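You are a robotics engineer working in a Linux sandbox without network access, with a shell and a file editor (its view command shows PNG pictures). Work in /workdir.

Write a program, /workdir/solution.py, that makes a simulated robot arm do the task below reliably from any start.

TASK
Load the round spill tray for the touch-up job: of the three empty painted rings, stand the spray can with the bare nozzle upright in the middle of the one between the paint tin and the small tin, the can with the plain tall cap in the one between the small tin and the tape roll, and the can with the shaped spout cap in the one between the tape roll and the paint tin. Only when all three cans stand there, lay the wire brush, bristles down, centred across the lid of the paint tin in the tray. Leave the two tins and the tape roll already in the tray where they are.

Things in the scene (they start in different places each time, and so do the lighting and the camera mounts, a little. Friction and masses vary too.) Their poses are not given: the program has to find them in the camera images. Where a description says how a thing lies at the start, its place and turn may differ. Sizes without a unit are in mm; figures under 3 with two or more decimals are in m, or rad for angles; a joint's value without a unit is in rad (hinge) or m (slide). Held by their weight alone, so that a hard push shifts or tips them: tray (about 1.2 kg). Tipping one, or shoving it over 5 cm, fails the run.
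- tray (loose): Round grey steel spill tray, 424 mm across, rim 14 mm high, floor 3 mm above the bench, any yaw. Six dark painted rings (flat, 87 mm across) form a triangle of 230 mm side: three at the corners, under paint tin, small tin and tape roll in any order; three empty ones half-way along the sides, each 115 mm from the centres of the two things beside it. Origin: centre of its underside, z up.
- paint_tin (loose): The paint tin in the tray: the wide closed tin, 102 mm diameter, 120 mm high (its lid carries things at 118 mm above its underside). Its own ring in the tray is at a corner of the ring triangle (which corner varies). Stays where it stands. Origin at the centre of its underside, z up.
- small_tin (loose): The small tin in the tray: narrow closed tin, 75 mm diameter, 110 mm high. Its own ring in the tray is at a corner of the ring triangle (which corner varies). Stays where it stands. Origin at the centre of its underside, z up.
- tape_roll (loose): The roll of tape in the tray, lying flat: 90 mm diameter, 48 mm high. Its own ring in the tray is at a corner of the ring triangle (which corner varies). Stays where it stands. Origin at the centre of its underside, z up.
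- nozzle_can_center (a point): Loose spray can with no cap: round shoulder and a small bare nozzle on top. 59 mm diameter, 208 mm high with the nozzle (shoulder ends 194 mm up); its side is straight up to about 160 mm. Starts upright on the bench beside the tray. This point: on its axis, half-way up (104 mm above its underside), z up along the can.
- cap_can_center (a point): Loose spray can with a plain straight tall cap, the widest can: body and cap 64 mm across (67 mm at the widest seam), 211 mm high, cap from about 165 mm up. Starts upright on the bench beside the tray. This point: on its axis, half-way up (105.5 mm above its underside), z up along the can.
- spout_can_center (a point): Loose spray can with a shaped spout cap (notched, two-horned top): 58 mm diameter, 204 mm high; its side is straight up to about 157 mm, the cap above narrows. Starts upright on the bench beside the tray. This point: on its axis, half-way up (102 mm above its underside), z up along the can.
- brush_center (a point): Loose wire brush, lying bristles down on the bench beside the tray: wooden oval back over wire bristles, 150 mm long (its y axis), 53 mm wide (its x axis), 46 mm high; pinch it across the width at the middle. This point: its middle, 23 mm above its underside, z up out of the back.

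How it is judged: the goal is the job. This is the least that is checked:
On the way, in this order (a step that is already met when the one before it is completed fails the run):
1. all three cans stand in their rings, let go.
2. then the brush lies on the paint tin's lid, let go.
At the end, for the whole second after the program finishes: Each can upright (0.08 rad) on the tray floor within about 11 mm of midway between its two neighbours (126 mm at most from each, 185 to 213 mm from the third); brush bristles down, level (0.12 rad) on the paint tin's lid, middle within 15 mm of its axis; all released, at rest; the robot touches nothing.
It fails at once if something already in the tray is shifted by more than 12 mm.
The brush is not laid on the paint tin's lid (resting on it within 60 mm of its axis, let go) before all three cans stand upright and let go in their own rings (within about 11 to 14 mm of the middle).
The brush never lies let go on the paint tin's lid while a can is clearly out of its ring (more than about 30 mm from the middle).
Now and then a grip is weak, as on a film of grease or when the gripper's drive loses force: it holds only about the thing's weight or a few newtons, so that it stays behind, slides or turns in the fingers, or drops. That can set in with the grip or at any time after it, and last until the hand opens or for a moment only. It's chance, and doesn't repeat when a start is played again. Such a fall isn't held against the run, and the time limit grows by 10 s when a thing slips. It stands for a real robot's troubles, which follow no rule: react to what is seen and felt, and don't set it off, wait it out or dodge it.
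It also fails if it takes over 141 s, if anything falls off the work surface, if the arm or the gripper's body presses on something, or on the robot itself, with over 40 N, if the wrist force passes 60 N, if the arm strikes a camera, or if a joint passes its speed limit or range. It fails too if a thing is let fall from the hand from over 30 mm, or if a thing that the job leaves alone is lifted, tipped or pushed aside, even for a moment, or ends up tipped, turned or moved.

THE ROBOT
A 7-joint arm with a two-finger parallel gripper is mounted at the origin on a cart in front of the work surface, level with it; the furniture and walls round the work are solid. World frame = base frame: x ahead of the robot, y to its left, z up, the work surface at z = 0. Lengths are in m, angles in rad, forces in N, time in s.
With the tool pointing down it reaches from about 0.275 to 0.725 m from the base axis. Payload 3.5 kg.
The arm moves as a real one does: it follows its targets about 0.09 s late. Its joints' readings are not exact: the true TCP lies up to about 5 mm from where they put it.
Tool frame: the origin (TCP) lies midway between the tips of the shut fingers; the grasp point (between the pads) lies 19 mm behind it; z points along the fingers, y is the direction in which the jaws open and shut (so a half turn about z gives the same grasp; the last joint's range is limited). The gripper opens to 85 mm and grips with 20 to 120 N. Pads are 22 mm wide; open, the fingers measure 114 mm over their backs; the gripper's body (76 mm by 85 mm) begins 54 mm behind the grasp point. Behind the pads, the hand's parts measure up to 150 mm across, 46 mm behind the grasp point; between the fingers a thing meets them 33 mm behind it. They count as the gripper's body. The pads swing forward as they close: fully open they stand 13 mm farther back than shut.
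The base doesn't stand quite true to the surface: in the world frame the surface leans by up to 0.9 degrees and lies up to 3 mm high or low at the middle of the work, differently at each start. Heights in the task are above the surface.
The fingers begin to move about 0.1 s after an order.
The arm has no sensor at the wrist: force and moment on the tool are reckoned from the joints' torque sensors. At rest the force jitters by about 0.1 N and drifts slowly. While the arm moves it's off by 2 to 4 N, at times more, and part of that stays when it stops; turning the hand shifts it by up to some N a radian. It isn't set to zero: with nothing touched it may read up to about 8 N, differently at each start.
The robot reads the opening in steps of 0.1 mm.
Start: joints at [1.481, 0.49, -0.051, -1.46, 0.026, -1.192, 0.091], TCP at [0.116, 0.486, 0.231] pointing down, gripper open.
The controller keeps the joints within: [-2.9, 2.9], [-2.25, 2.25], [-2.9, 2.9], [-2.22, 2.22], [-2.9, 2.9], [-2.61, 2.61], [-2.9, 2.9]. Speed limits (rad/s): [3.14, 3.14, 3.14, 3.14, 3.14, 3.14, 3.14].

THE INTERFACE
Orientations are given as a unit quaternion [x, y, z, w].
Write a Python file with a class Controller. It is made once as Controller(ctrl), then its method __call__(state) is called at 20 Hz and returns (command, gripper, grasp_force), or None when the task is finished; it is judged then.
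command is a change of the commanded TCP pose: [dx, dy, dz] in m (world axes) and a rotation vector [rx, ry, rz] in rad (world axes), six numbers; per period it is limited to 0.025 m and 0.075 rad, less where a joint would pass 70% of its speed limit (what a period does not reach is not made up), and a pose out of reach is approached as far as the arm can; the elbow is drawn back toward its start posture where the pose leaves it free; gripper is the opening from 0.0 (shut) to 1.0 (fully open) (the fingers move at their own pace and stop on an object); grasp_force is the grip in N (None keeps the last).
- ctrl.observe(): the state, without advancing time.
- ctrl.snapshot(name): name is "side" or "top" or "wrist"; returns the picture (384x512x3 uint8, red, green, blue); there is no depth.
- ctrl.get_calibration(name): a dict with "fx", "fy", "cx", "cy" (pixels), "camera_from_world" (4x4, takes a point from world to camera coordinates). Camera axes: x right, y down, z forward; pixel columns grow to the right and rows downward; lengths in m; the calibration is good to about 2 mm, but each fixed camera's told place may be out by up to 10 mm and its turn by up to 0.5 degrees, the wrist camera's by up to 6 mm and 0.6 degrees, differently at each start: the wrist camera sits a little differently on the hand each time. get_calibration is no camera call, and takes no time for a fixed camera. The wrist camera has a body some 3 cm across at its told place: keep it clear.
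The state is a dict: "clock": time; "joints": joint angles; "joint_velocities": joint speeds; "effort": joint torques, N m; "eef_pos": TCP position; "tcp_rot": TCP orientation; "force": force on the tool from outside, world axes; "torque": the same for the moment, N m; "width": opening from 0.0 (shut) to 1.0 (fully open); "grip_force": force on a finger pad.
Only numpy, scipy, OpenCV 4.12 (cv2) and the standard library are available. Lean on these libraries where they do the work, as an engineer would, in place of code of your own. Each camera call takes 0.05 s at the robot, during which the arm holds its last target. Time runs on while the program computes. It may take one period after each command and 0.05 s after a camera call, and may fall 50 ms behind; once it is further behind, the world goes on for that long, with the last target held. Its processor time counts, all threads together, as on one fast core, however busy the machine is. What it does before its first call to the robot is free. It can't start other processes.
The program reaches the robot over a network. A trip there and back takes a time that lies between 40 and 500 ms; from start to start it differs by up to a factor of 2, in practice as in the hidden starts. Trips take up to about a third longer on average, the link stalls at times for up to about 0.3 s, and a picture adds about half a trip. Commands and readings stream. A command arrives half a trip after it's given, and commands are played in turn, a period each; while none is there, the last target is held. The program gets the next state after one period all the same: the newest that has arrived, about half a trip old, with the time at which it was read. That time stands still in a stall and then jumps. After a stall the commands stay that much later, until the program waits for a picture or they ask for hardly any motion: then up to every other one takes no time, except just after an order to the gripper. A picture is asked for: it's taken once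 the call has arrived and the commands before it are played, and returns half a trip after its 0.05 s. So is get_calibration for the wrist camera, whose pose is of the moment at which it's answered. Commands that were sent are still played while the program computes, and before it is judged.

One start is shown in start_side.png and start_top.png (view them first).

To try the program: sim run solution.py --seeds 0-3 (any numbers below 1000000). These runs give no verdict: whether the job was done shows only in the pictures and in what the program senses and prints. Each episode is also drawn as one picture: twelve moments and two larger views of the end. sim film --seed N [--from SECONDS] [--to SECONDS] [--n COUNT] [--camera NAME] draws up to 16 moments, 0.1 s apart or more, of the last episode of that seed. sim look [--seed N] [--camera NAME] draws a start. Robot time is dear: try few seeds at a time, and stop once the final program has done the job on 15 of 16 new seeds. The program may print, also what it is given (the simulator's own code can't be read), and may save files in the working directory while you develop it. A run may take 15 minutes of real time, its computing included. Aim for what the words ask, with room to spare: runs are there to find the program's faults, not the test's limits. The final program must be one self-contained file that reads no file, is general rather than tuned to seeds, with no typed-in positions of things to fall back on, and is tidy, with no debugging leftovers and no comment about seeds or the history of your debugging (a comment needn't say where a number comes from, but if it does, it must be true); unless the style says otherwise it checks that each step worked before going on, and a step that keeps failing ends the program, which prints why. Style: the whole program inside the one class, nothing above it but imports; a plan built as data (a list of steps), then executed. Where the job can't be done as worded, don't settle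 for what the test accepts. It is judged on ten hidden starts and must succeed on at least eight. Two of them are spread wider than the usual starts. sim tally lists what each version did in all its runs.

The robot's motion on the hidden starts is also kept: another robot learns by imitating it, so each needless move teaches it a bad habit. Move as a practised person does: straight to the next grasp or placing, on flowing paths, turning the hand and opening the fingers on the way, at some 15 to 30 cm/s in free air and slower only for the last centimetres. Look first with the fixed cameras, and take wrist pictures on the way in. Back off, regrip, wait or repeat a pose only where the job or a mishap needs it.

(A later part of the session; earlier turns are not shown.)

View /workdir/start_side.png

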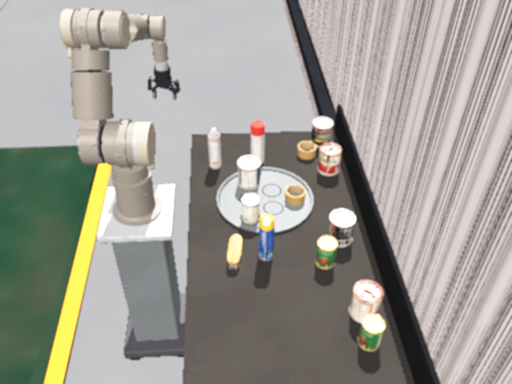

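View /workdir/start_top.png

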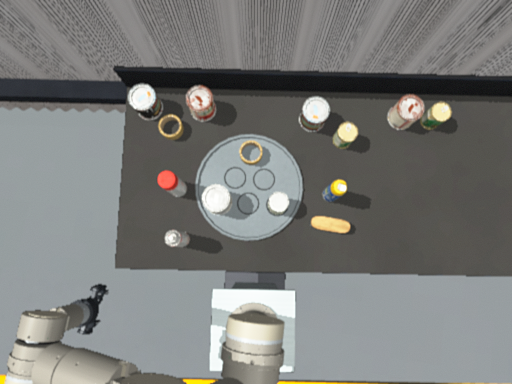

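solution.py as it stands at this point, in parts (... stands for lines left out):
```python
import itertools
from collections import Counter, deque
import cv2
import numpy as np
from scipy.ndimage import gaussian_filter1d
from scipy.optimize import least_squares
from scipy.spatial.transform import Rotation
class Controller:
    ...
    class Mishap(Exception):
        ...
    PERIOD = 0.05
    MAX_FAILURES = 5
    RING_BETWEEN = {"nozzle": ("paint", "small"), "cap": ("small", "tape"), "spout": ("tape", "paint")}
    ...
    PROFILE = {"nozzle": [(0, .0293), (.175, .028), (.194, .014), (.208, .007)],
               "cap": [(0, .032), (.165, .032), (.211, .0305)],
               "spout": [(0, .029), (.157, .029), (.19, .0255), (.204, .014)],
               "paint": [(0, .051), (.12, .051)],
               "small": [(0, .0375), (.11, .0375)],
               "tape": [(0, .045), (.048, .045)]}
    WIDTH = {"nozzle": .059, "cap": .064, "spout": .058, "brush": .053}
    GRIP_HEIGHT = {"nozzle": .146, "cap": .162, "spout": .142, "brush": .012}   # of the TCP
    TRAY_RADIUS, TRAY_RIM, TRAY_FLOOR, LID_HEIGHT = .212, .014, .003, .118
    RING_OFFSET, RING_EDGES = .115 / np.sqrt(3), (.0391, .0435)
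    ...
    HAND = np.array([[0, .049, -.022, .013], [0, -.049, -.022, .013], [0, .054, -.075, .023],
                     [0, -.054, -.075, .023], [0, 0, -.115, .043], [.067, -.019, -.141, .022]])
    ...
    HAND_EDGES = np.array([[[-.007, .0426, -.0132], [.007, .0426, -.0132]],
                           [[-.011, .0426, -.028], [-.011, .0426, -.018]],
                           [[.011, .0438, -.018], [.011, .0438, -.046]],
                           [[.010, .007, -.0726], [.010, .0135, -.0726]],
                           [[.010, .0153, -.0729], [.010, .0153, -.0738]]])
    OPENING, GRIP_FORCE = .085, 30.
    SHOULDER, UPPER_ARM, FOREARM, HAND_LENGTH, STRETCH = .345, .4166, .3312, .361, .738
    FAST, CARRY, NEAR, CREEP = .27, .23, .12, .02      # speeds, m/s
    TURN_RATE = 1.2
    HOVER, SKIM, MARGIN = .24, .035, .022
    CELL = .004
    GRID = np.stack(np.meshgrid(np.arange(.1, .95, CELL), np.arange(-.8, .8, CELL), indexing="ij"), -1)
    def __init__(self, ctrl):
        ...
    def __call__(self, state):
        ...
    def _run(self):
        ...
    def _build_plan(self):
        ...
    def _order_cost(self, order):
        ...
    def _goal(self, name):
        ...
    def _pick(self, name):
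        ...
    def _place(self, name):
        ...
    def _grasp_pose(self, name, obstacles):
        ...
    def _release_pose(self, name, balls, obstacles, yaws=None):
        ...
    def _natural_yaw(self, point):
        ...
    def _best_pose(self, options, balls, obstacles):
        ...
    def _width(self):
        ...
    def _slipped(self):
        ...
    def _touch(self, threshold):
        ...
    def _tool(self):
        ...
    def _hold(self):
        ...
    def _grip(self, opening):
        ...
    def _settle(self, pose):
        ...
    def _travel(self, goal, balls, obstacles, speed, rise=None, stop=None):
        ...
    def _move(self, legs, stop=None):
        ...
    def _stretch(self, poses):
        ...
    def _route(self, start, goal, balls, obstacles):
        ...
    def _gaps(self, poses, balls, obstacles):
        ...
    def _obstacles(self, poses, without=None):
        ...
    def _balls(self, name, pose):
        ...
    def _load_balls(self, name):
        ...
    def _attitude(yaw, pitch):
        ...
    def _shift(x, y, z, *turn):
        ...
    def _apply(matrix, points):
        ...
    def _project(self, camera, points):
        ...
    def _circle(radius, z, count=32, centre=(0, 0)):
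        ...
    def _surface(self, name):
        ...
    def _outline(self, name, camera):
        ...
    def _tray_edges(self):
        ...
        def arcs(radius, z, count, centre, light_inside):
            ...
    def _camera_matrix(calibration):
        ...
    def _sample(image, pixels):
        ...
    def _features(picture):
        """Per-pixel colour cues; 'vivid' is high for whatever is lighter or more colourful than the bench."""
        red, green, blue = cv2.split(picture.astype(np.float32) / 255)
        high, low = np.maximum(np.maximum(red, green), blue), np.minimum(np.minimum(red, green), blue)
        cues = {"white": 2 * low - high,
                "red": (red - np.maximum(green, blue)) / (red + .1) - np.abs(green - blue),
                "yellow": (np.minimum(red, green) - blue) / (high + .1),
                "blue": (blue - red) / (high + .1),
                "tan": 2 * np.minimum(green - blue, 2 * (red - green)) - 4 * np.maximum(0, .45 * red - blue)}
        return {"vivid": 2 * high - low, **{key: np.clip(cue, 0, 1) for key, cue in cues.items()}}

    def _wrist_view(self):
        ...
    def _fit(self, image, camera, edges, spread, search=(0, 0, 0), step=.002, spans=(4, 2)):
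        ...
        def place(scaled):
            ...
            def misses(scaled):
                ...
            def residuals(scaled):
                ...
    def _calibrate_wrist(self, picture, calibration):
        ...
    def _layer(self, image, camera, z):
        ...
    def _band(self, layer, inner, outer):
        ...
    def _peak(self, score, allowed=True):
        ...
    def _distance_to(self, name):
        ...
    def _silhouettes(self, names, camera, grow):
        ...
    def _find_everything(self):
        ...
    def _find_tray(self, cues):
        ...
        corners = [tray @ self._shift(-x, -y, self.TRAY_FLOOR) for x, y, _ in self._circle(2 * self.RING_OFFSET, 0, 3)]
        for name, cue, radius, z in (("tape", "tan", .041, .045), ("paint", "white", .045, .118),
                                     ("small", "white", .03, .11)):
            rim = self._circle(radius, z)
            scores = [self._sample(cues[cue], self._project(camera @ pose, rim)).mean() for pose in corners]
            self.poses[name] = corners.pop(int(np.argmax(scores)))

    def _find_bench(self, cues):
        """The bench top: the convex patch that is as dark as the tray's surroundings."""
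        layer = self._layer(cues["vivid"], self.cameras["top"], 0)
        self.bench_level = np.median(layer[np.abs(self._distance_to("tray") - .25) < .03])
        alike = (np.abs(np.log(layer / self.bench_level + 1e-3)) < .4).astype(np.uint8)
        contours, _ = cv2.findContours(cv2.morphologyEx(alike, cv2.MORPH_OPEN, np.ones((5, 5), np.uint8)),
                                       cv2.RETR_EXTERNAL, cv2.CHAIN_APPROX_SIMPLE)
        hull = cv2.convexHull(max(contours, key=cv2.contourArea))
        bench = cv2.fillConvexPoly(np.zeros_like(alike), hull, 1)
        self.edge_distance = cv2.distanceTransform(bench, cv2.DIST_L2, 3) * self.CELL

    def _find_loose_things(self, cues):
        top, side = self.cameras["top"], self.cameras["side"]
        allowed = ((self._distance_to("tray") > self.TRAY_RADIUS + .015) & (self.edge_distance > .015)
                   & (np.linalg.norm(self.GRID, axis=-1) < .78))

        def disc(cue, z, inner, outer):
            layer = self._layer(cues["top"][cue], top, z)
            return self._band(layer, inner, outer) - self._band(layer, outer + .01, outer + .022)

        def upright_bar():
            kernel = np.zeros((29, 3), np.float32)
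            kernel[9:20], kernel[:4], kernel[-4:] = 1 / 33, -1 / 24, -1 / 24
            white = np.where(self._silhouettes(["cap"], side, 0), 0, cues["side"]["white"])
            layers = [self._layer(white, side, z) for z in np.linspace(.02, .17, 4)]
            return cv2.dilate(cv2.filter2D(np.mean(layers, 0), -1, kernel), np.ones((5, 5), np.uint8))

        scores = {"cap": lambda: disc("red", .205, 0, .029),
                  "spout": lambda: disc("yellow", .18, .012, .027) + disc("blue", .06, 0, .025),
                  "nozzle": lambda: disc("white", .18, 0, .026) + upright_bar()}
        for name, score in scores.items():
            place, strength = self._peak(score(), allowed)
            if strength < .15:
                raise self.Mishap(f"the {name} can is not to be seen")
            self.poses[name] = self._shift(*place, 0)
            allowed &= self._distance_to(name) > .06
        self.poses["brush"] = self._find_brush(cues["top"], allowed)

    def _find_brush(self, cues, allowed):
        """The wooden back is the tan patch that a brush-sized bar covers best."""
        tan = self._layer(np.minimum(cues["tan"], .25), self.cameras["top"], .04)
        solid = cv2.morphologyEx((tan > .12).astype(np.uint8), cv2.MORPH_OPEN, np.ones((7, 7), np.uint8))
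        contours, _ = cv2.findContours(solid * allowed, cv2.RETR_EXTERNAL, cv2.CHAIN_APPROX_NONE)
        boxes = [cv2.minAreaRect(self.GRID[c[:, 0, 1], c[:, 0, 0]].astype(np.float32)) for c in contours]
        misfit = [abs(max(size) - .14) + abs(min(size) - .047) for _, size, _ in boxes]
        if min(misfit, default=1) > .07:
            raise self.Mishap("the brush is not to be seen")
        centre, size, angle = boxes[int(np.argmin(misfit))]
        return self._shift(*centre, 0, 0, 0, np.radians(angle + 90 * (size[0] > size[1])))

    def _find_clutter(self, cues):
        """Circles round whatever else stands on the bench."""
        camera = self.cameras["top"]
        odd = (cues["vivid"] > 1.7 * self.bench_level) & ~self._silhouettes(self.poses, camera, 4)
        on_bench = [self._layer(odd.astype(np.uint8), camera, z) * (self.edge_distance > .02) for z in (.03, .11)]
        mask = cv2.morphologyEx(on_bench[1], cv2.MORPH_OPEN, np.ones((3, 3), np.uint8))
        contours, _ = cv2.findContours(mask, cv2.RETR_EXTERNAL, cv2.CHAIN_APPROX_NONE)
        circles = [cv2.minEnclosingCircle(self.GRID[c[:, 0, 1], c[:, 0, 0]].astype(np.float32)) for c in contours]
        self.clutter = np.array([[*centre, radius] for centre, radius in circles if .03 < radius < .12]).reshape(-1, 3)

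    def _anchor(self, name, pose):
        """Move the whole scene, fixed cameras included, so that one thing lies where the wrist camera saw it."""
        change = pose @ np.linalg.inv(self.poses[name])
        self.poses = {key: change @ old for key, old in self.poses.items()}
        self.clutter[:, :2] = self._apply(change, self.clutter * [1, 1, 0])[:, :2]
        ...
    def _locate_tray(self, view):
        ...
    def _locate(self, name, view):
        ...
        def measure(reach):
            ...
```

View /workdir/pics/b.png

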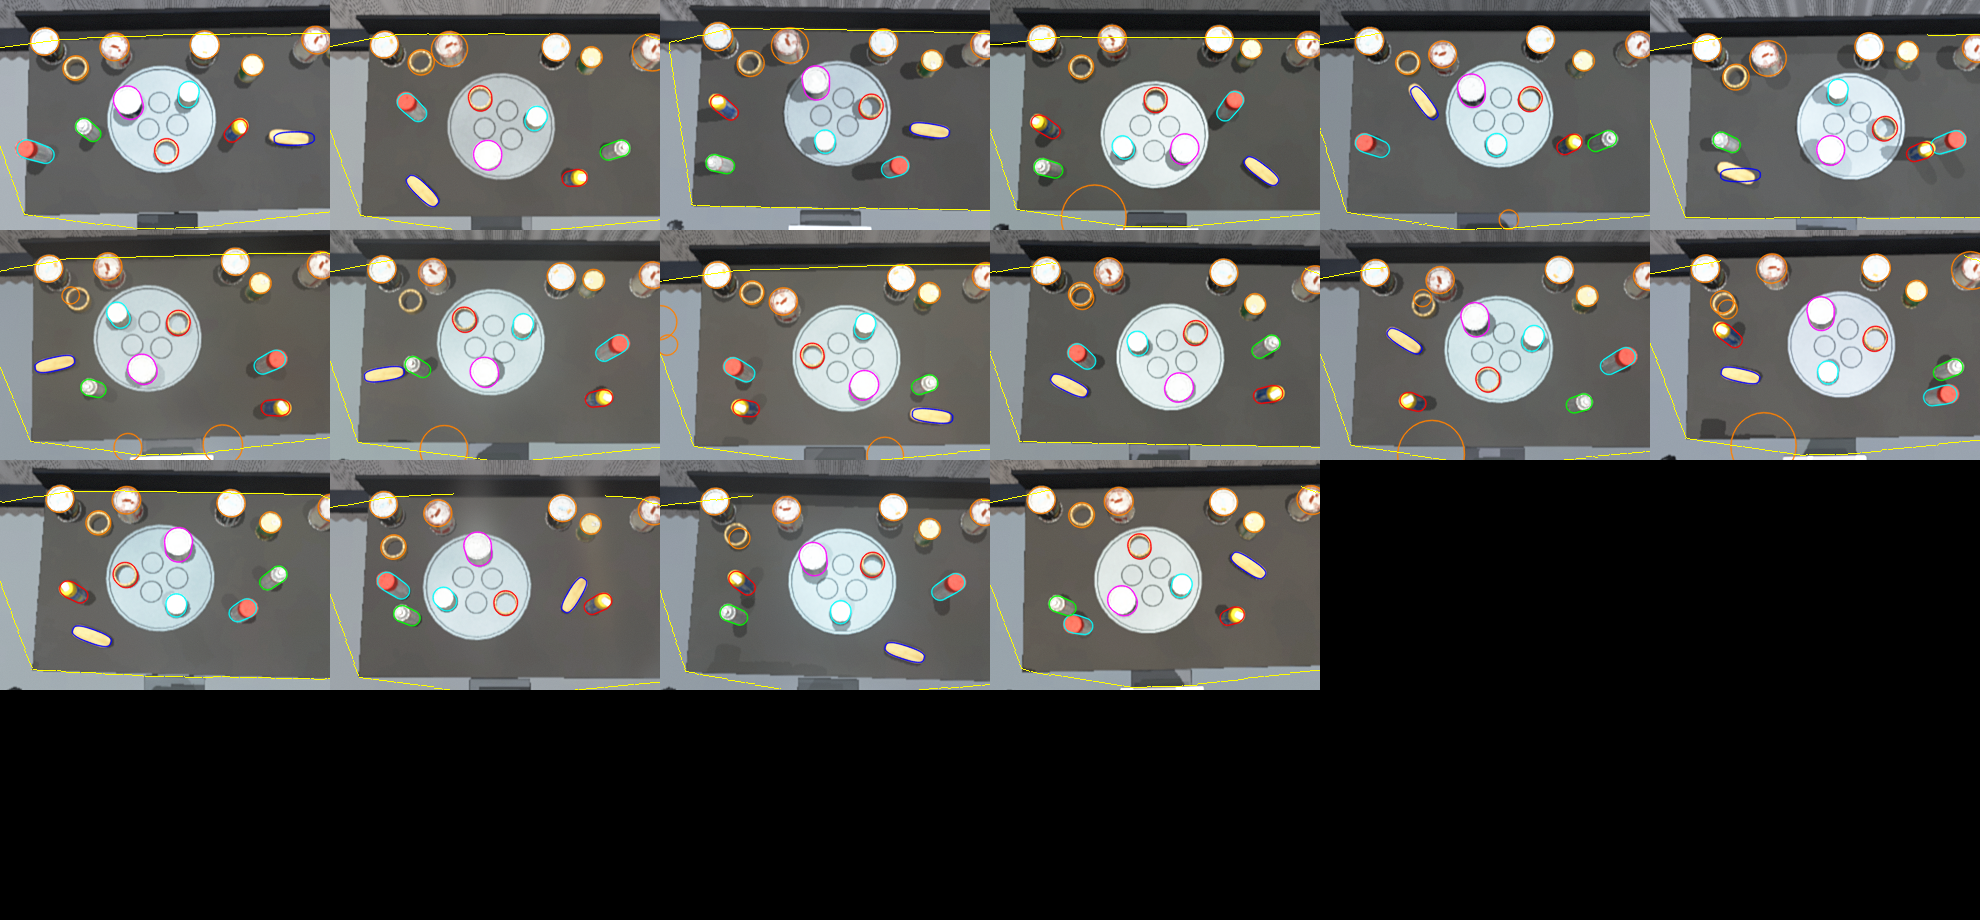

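```bash
cd /workdir; python3 - <<'E'
import re
s=open('solution.py').read()
def rep(a,b,new):
    global s
    i=s.index(a);j=s.index(b,i);s=s[:i]+new+s[j:]
rep('    def _find_bench','    def _find_clutter','''    def _find_bench(self, cues):
        """The bench top: the rows and columns of the map that are largely as dark as the tray's surroundings."""
        layer = self._layer(cues["vivid"], self.cameras["top"], 0)
        from_tray = self._distance_to("tray")
        self.bench_level = np.median(layer[np.abs(from_tray - .25) < .03])
        alike = (np.abs(np.log(layer / self.bench_level + 1e-3)) < .4) | (from_tray < self.TRAY_RADIUS)
        bench = np.zeros(alike.shape, np.uint8)
        rows, columns = (np.flatnonzero(alike.mean(axis) > .4) for axis in (1, 0))
        bench[rows[0]:rows[-1], columns[0]:columns[-1]] = 1
        self.edge_distance = cv2.distanceTransform(bench, cv2.DIST_L2, 3) * self.CELL

    def _find_loose_things(self, cues):
        top, side = self.cameras["top"], self.cameras["side"]
        allowed = ((self._distance_to("tray") > self.TRAY_RADIUS + .015) & (self.edge_distance > .01)
                   & (np.linalg.norm(self.GRID, axis=-1) < .78))

        def disc(cue, z, inner, outer):
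            layer = self._layer(cues["top"][cue], top, z)
            return self._band(layer, inner, outer) - self._band(layer, outer + .01, outer + .022)

        def slim_and_white():
            """White in both pictures from foot to head, and no wider than a can."""
            score = 0
            for name, heights, size in (("top", (.12, .18), (19, 19)), ("side", (.02, .07, .12, .17), (1, 19))):
                camera = self.cameras[name]
                white = np.where(self._silhouettes(["cap", "spout"], camera, 1), 0, cues[name]["white"])
                shape = cv2.getStructuringElement(cv2.MORPH_ELLIPSE if name == "top" else cv2.MORPH_RECT, size)
                slim = [cv2.morphologyEx(self._layer(white, camera, z), cv2.MORPH_TOPHAT, shape) for z in heights]
                score += self._band(np.sqrt(np.mean(slim, 0)), 0, .024) / 2
            return score

        scores = {"cap": lambda: disc("red", .205, 0, .029),
                  "spout": lambda: disc("yellow", .18, .012, .027) + disc("blue", .06, 0, .025),
                  "nozzle": slim_and_white}
        for name, score in scores.items():
            place, strength = self._peak(score(), allowed)
            if strength < .15:
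                raise self.Mishap(f"the {name} can is not to be seen")
            self.poses[name] = self._shift(*place, 0)
            allowed &= self._distance_to(name) > .06
        tan = np.where(self._silhouettes(self.PROFILE, top, 1), 0, cues["top"]["tan"])
        place, yaw, strength = self._find_bar(self._layer(np.minimum(tan, .2) * 5, top, .04), .14, .04, allowed)
        if strength < .4:
            raise self.Mishap("the brush is not to be seen")
        self.poses["brush"] = self._shift(*place, 0, 0, 0, yaw - np.pi / 2)

    def _find_bar(self, layer, length, width, allowed):
        """Centre, direction and contrast of the bar of this size that stands out best in a map."""
        reach = int(length / 2 / self.CELL) + 6
        x, y = np.mgrid[-reach:reach + 1, -reach:reach + 1] * self.CELL
        found = []
        for yaw in np.arange(18) * np.pi / 18:
            along, across = x * np.cos(yaw) + y * np.sin(yaw), y * np.cos(yaw) - x * np.sin(yaw)
            outside = np.hypot(np.maximum(0, np.abs(along) - (length - width) / 2), across) - width / 2
            core, edge = outside < 0, (outside > .008) & (outside < .02)
            place, strength = self._peak(cv2.filter2D(layer, -1, core / core.sum() - edge / edge.sum()), allowed)
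            found.append((place, yaw, strength))
        return max(found, key=lambda item: item[2])

''')
s=s.replace('''"tan": 2 * np.minimum(green - blue, 2 * (red - green)) - 4 * np.maximum(0, .45 * red - blue)}''','''"tan": np.minimum(red, green) - blue - .03}''')
s=s.replace('''        on_bench = [self._layer(odd.astype(np.uint8), camera, z) * (self.edge_distance > .02) for z in (.03, .11)]
        mask = cv2.morphologyEx(on_bench[1], cv2.MORPH_OPEN, np.ones((3, 3), np.uint8))''','''        mask = self._layer(odd.astype(np.uint8), camera, .11) * (self.edge_distance > .02)
        mask = cv2.morphologyEx(mask, cv2.MORPH_OPEN, np.ones((2, 2), np.uint8))''')
open('solution.py','w').write(s)
E
sed -i 's/c.pk\[1:\]/c.pk[1:4],max(c.pk[4:])/' off.py; OMP_NUM_THREADS=1 python3 off.py | cut -c1-110
```

View /workdir/pics/a.png

```text
0 0.33 0.06 [1.0, 1.0, 0.72] ['0.44/0.03', '0.69/0.19', '0.65/0.59'] 0.93/0.36 [-0.   0.1  0. ] ['nozzle', 'sp
1 0.33 0.06 [1.0, 1.0, 0.83] ['0.42/0.09', '0.56/0.18', '0.67/0.39'] 0.95/0.34 [-0.  -0.1  0. ] ['cap', 'spout
2 0.34 0.06 [0.93, 0.98, 0.33] ['0.41/0.04', '0.60/0.18', '0.66/0.36'] 0.94/0.34 [0.  0.1 0. ] ['spout', 'nozz
3 0.34 0.06 [1.0, 1.0, 0.7] ['0.42/0.06', '0.67/0.19', '0.54/0.32'] 0.97/0.35 [-0.  -0.   0.1] ['spout', 'nozz
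4 0.33 0.06 [0.9, 1.0, 0.7] ['0.42/0.09', '0.70/0.19', '0.59/0.54'] 0.96/0.36 [-0.1  0.5  0.2] ['nozzle', 'spo
5 0.34 0.06 [0.99, 1.0, 0.66] ['0.37/0.04', '0.56/0.17', '0.53/0.42'] 0.92/0.34 [ 0. -0.  0.] ['spout', 'nozzl
6 0.35 0.06 [1.0, 1.0, 0.61] ['0.41/0.01', '0.59/0.18', '0.52/0.34'] 0.95/0.35 [0. 0. 0.] ['spout', 'nozzle', 
7 0.33 0.05 [1.0, 1.0, 0.69] ['0.45/0.01', '0.57/0.19', '0.56/0.33'] 0.97/0.35 [ 0.   0.1 -0. ] ['spout', 'noz
8 0.27 0.05 [1.0, 1.0, 0.79] ['0.32/0.03', '0.60/0.17', '0.60/0.42'] 0.91/0.34 [-0.1  0.1  0. ] ['cap', 'nozzl
9 0.26 0.05 [1.0, 1.0, 0.53] ['0.39/0.05', '0.64/0.18', '0.59/0.39'] 0.96/0.33 [-0.  -0.1  0. ] ['cap', 'spout
10 0.29 0.04 [1.0, 1.0, 0.78] ['0.40/0.08', '0.54/0.18', '0.63/0.34'] 0.95/0.35 [-0. -0.  0.] ['nozzle', 'spou
11 0.25 0.04 [1.0, 0.97, 0.84] ['0.43/0.03', '0.59/0.18', '0.64/0.36'] 0.94/0.37 [ 0.1 -0.  -0. ] ['cap', 'spo
12 0.25 0.05 [1.0, 1.0, 0.49] ['0.42/0.01', '0.64/0.19', '0.62/0.39'] 0.96/0.37 [-0.  0.  0.] ['spout', 'nozzl
13 0.28 0.05 [1.0, 1.0, 0.45] ['0.41/0.01', '0.61/0.17', '0.50/0.35'] 0.96/0.35 [-0.  -0.   0.1] ['nozzle', 'c
14 0.26 0.05 [1.0, 0.96, 0.71] ['0.40/0.03', '0.81/0.18', '0.62/0.58'] 0.96/0.35 [-0. -0.  0.] ['cap', 'spout'
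15 0.28 0.05 [0.97, 0.99, 0.82] ['0.36/0.08', '0.42/0.16', '0.62/0.38'] 0.96/0.34 [-0.   0.1  0.1] ['cap', 'sp
16 0.25 0.04 [0.9, 0.99, 0.78] ['0.40/0.02', '0.55/0.18', '0.62/0.39'] 0.95/0.33 [-0.1  0.5  0.1] ['cap', 'spo
17 0.24 0.04 [1.0, 1.0, 0.74] ['0.43/0.08', '0.51/0.17', '0.60/0.37'] 0.94/0.34 [-0.  0. -0.] ['nozzle', 'cap'
18 0.25 0.05 [1.0, 0.99, 0.78] ['0.44/0.05', '0.55/0.18', '0.63/0.35'] 0.92/0.33 [ 0.  0. -0.] ['spout', 'cap'
19 0.25 0.05 [1.0, 0.99, 0.9] ['0.41/0.03', '0.57/0.17', '0.68/0.35'] 0.96/0.35 [-0.1 -0.   0. ] ['cap', 'spou
20 0.25 0.05 [1.0, 0.99, 0.79] ['0.46/0.01', '0.68/0.16', '0.70/0.48'] 0.97/0.35 [ 0. -0.  0.] ['cap', 'nozzle
21 0.26 0.04 [1.0, 0.98, 0.53] ['0.40/0.01', '0.52/0.17', '0.67/0.36'] 0.95/0.33 [-0.  0. -0.] ['spout', 'nozz
22 0.25 0.04 [1.0, 0.99, 0.69] ['0.39/0.02', '0.57/0.18', '0.49/0.39'] 0.96/0.32 [-0.  -0.1  0. ] ['nozzle', '
23 0.25 0.04 [0.97, 0.98, 0.77] ['0.46/0.04', '0.54/0.16', '0.62/0.32'] 0.95/0.34 [-0.1  0.1  0. ] ['spout', '
24 0.24 0.05 [0.97, 0.99, 0.75] ['0.39/0.05', '0.66/0.18', '0.57/0.36'] 0.95/0.36 [-0.  -0.1 -0. ] ['spout', '
25 0.27 0.06 [1.0, 0.99, 0.82] ['0.37/0.03', '0.53/0.17', '0.61/0.38'] 0.96/0.35 [-0.  -0.   0.1] ['spout', 'c
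26 0.25 0.04 [1.0, 1.0, 0.87] ['0.43/0.03', '0.63/0.18', '0.64/0.35'] 0.97/0.35 [-0.1 -0.   0. ] ['cap', 'spou
27 0.25 0.05 [1.0, 0.97, 0.55] ['0.44/0.06', '0.58/0.19', '0.65/0.34'] 0.95/0.36 [-0. -0. -0.] ['cap', 'spout'
28 0.24 0.05 [0.97, 0.99, 0.74] ['0.42/0.06', '0.60/0.18', '0.69/0.37'] 0.95/0.35 [-0.2  0.3  0.2] ['cap', 'sp
29 0.25 0.05 [1.0, 1.0, 0.85] ['0.43/0.02', '0.50/0.18', '0.65/0.39'] 0.95/0.36 [-0.  -0.1  0. ] ['cap', 'spou
30 0.25 0.04 [1.0, 0.98, 0.87] ['0.45/0.02', '0.67/0.19', '0.69/0.42'] 0.95/0.35 [-0. -0.  0.] ['nozzle', 'spo
31 0.26 0.05 [0.99, 0.99, 0.66] ['0.40/0.05', '0.60/0.19', '0.56/0.32'] 0.96/0.36 [0.  0.  0.1] ['nozzle', 'sp
32 0.26 0.05 [1.0, 1.0, 0.56] ['0.43/0.07', '0.57/0.19', '0.53/0.36'] 0.94/0.37 [-0.1 -0.   0.1] ['cap', 'spou
33 0.26 0.05 [0.99, 0.99, 0.87] ['0.41/0.03', '0.61/0.18', '0.65/0.38'] 0.95/0.35 [-0.1  0.1  0. ] ['nozzle', 
34 0.27 0.04 [1.0, 1.0, 0.88] ['0.40/0.02', '0.53/0.16', '0.60/0.36'] 0.96/0.35 [-0. -0.  0.] ['nozzle', 'spou
35 0.26 0.04 [1.0, 0.98, 0.57] ['0.41/0.01', '0.48/0.17', '0.57/0.33'] 0.96/0.35 [ 0.1 -0.1  0. ] ['nozzle', '
36 0.25 0.05 [1.0, 1.0, 0.83] ['0.39/0.07', '0.52/0.17', '0.60/0.56'] 0.93/0.35 [-0.1 -0.1  0. ] ['spout', 'no
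37 0.29 0.05 [0.99, 1.0, 0.69] ['0.43/0.05', '0.67/0.19', '0.59/0.42'] 0.96/0.35 [-0.1 -0.   0.1] ['cap', 'noz
38 0.34 0.06 [1.0, 0.98, 0.57] ['0.42/0.08', '0.52/0.18', '0.57/0.33'] 0.95/0.36 [-0.  -0.1  0. ] ['spout', 'n
39 0.28 0.05 [1.0, 1.0, 0.91] ['0.41/0.02', '0.66/0.18', '0.63/0.36'] 0.94/0.35 [0.1 0.2 0. ] ['spout', 'nozzl
40 0.29 0.05 [1.0, 1.0, 0.52] ['0.40/0.01', '0.50/0.18', '0.63/0.40'] 0.97/0.35 [0. 0. 0.] ['spout', 'nozzle',
41 0.24 0.05 [1.0, 0.99, 0.9] ['0.42/0.02', '0.43/0.17', '0.56/0.30'] 0.96/0.35 [ 0.  0. -0.] ['nozzle', 'cap'
42 0.28 0.05 [0.99, 0.98, 0.41] ['0.41/0.06', '0.56/0.18', '0.56/0.37'] 0.96/0.36 [ 0. -0.  0.] ['nozzle', 'sp
43 0.26 0.05 [1.0, 1.0, 0.77] ['0.39/0.03', '0.48/0.18', '0.60/0.35'] 0.90/0.34 [-0.1 -0.1  0. ] ['cap', 'spou
```

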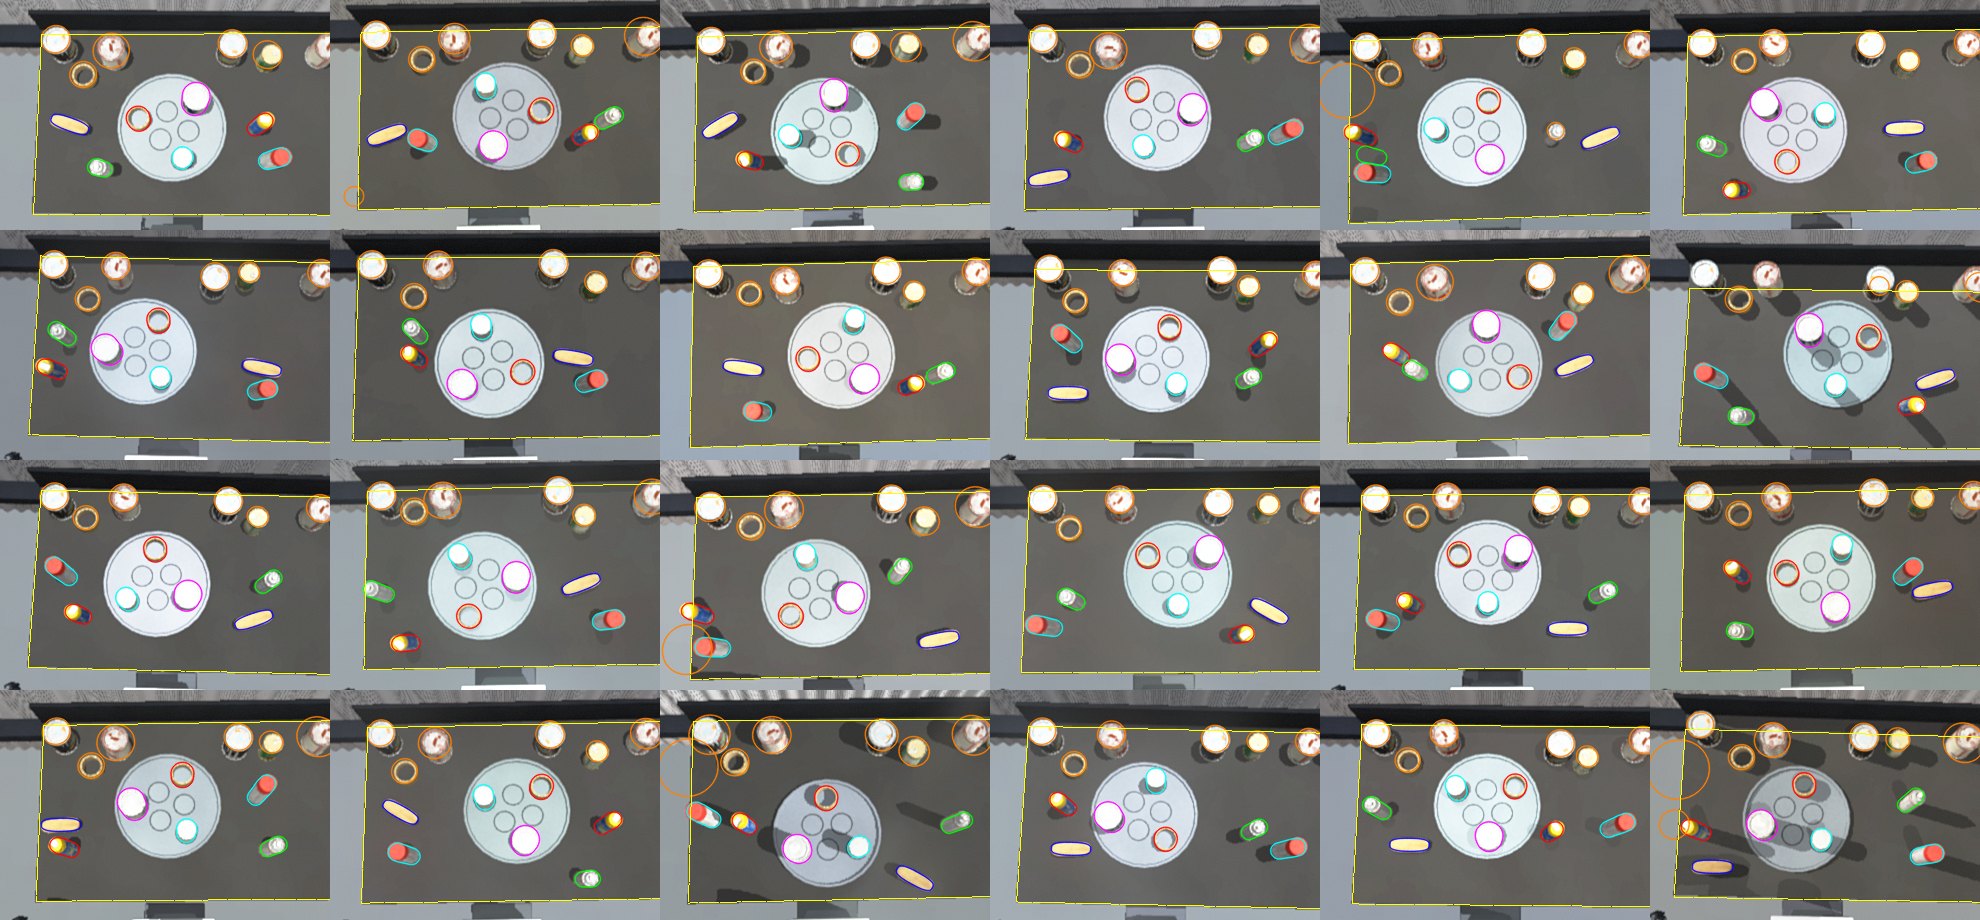

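```bash
cd /workdir; python3 - <<'E'
s=open('solution.py').read()
def rep(a,b,new):
    global s
    i=s.index(a);j=s.index(b,i);s=s[:i]+new+s[j:]
rep('            score = 0\n','        scores = {"cap"','''            score = 1
            for name, heights, shape in (("top", (.12, .18), cv2.getStructuringElement(cv2.MORPH_ELLIPSE, (25, 25))),
                                         ("side", (.02, .07, .12, .17), np.ones((1, 11), np.uint8).repeat(2, 1))):
                camera = self.cameras[name]
                slim = cv2.morphologyEx(cues[name]["white"], cv2.MORPH_TOPHAT, shape)
                slim[self._silhouettes(["cap", "spout"], camera, 1)] = 0
                layers = [self._layer(np.minimum(slim, .35) / .35, camera, z) for z in heights]
                score = score * (self._band(np.mean(layers, 0), 0, .026) + .1 * (name == "side"))
            return score

'''.replace('(25, 25)','(21, 21)').replace('np.ones((1, 11), np.uint8).repeat(2, 1)','np.ones((1, 21), np.uint8)'))
s=s.replace("alike = (np.abs(np.log(layer / self.bench_level + 1e-3)) < .4) | (from_tray < self.TRAY_RADIUS)","alike = (layer < 1.45 * self.bench_level) | (from_tray < self.TRAY_RADIUS)")
s=s.replace("camera, .11) * (self.edge_distance > .02)","camera, .11) * (self.edge_distance > .05)")
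open('solution.py','w').write(s)
E
OMP_NUM_THREADS=1 python3 off.py | awk '{print $1,$2,$9}' | paste - - - -
```

View /workdir/pics/a.png

```text
0 0.26 '0.95/0.14']	1 0.24 '0.90/0.09']	2 0.24 '0.97/0.19']	3 0.24 '0.50/0.17']
4 0.25 '0.51/0.28']	5 0.26 '0.43/0.33']	6 0.26 '0.57/0.14']	7 0.24 '0.63/0.15']
8 0.24 '0.63/0.34']	9 0.27 '0.68/0.30']	10 0.29 '0.87/0.17']	11 0.30 '0.90/0.14']
12 0.29 '0.73/0.25']	13 0.25 '0.44/0.18']	14 0.29 '0.74/0.27']	15 0.29 '0.84/0.24']
16 0.26 '0.79/0.34']	17 0.28 '0.82/0.15']	18 0.30 '0.85/0.20']	19 0.27 '0.95/0.10']
20 0.24 '0.83/0.16']	21 0.24 '0.89/0.21']	22 0.27 '0.37/0.29']	23 0.30 '0.84/0.18']
24 0.26 '0.65/0.20']	25 0.30 '0.78/0.18']	26 0.26 '0.88/0.18']	27 0.24 '0.82/0.14']
28 0.27 '0.98/0.24']	29 0.25 '0.90/0.17']	30 0.24 '1.00/0.21']	31 0.24 '0.53/0.15']
32 0.24 '0.50/0.20']	33 0.23 '0.90/0.20']	34 0.23 '0.78/0.18']	35 0.27 '0.75/0.13']
36 0.28 '0.58/0.55']	37 0.24 '0.72/0.19']	38 0.29 '0.61/0.18']	39 0.28 '0.81/0.23']
40 0.28 '0.87/0.26']	41 0.29 '0.56/0.13']	42 0.26 '0.68/0.19']	43 0.23 '0.74/0.19']
```

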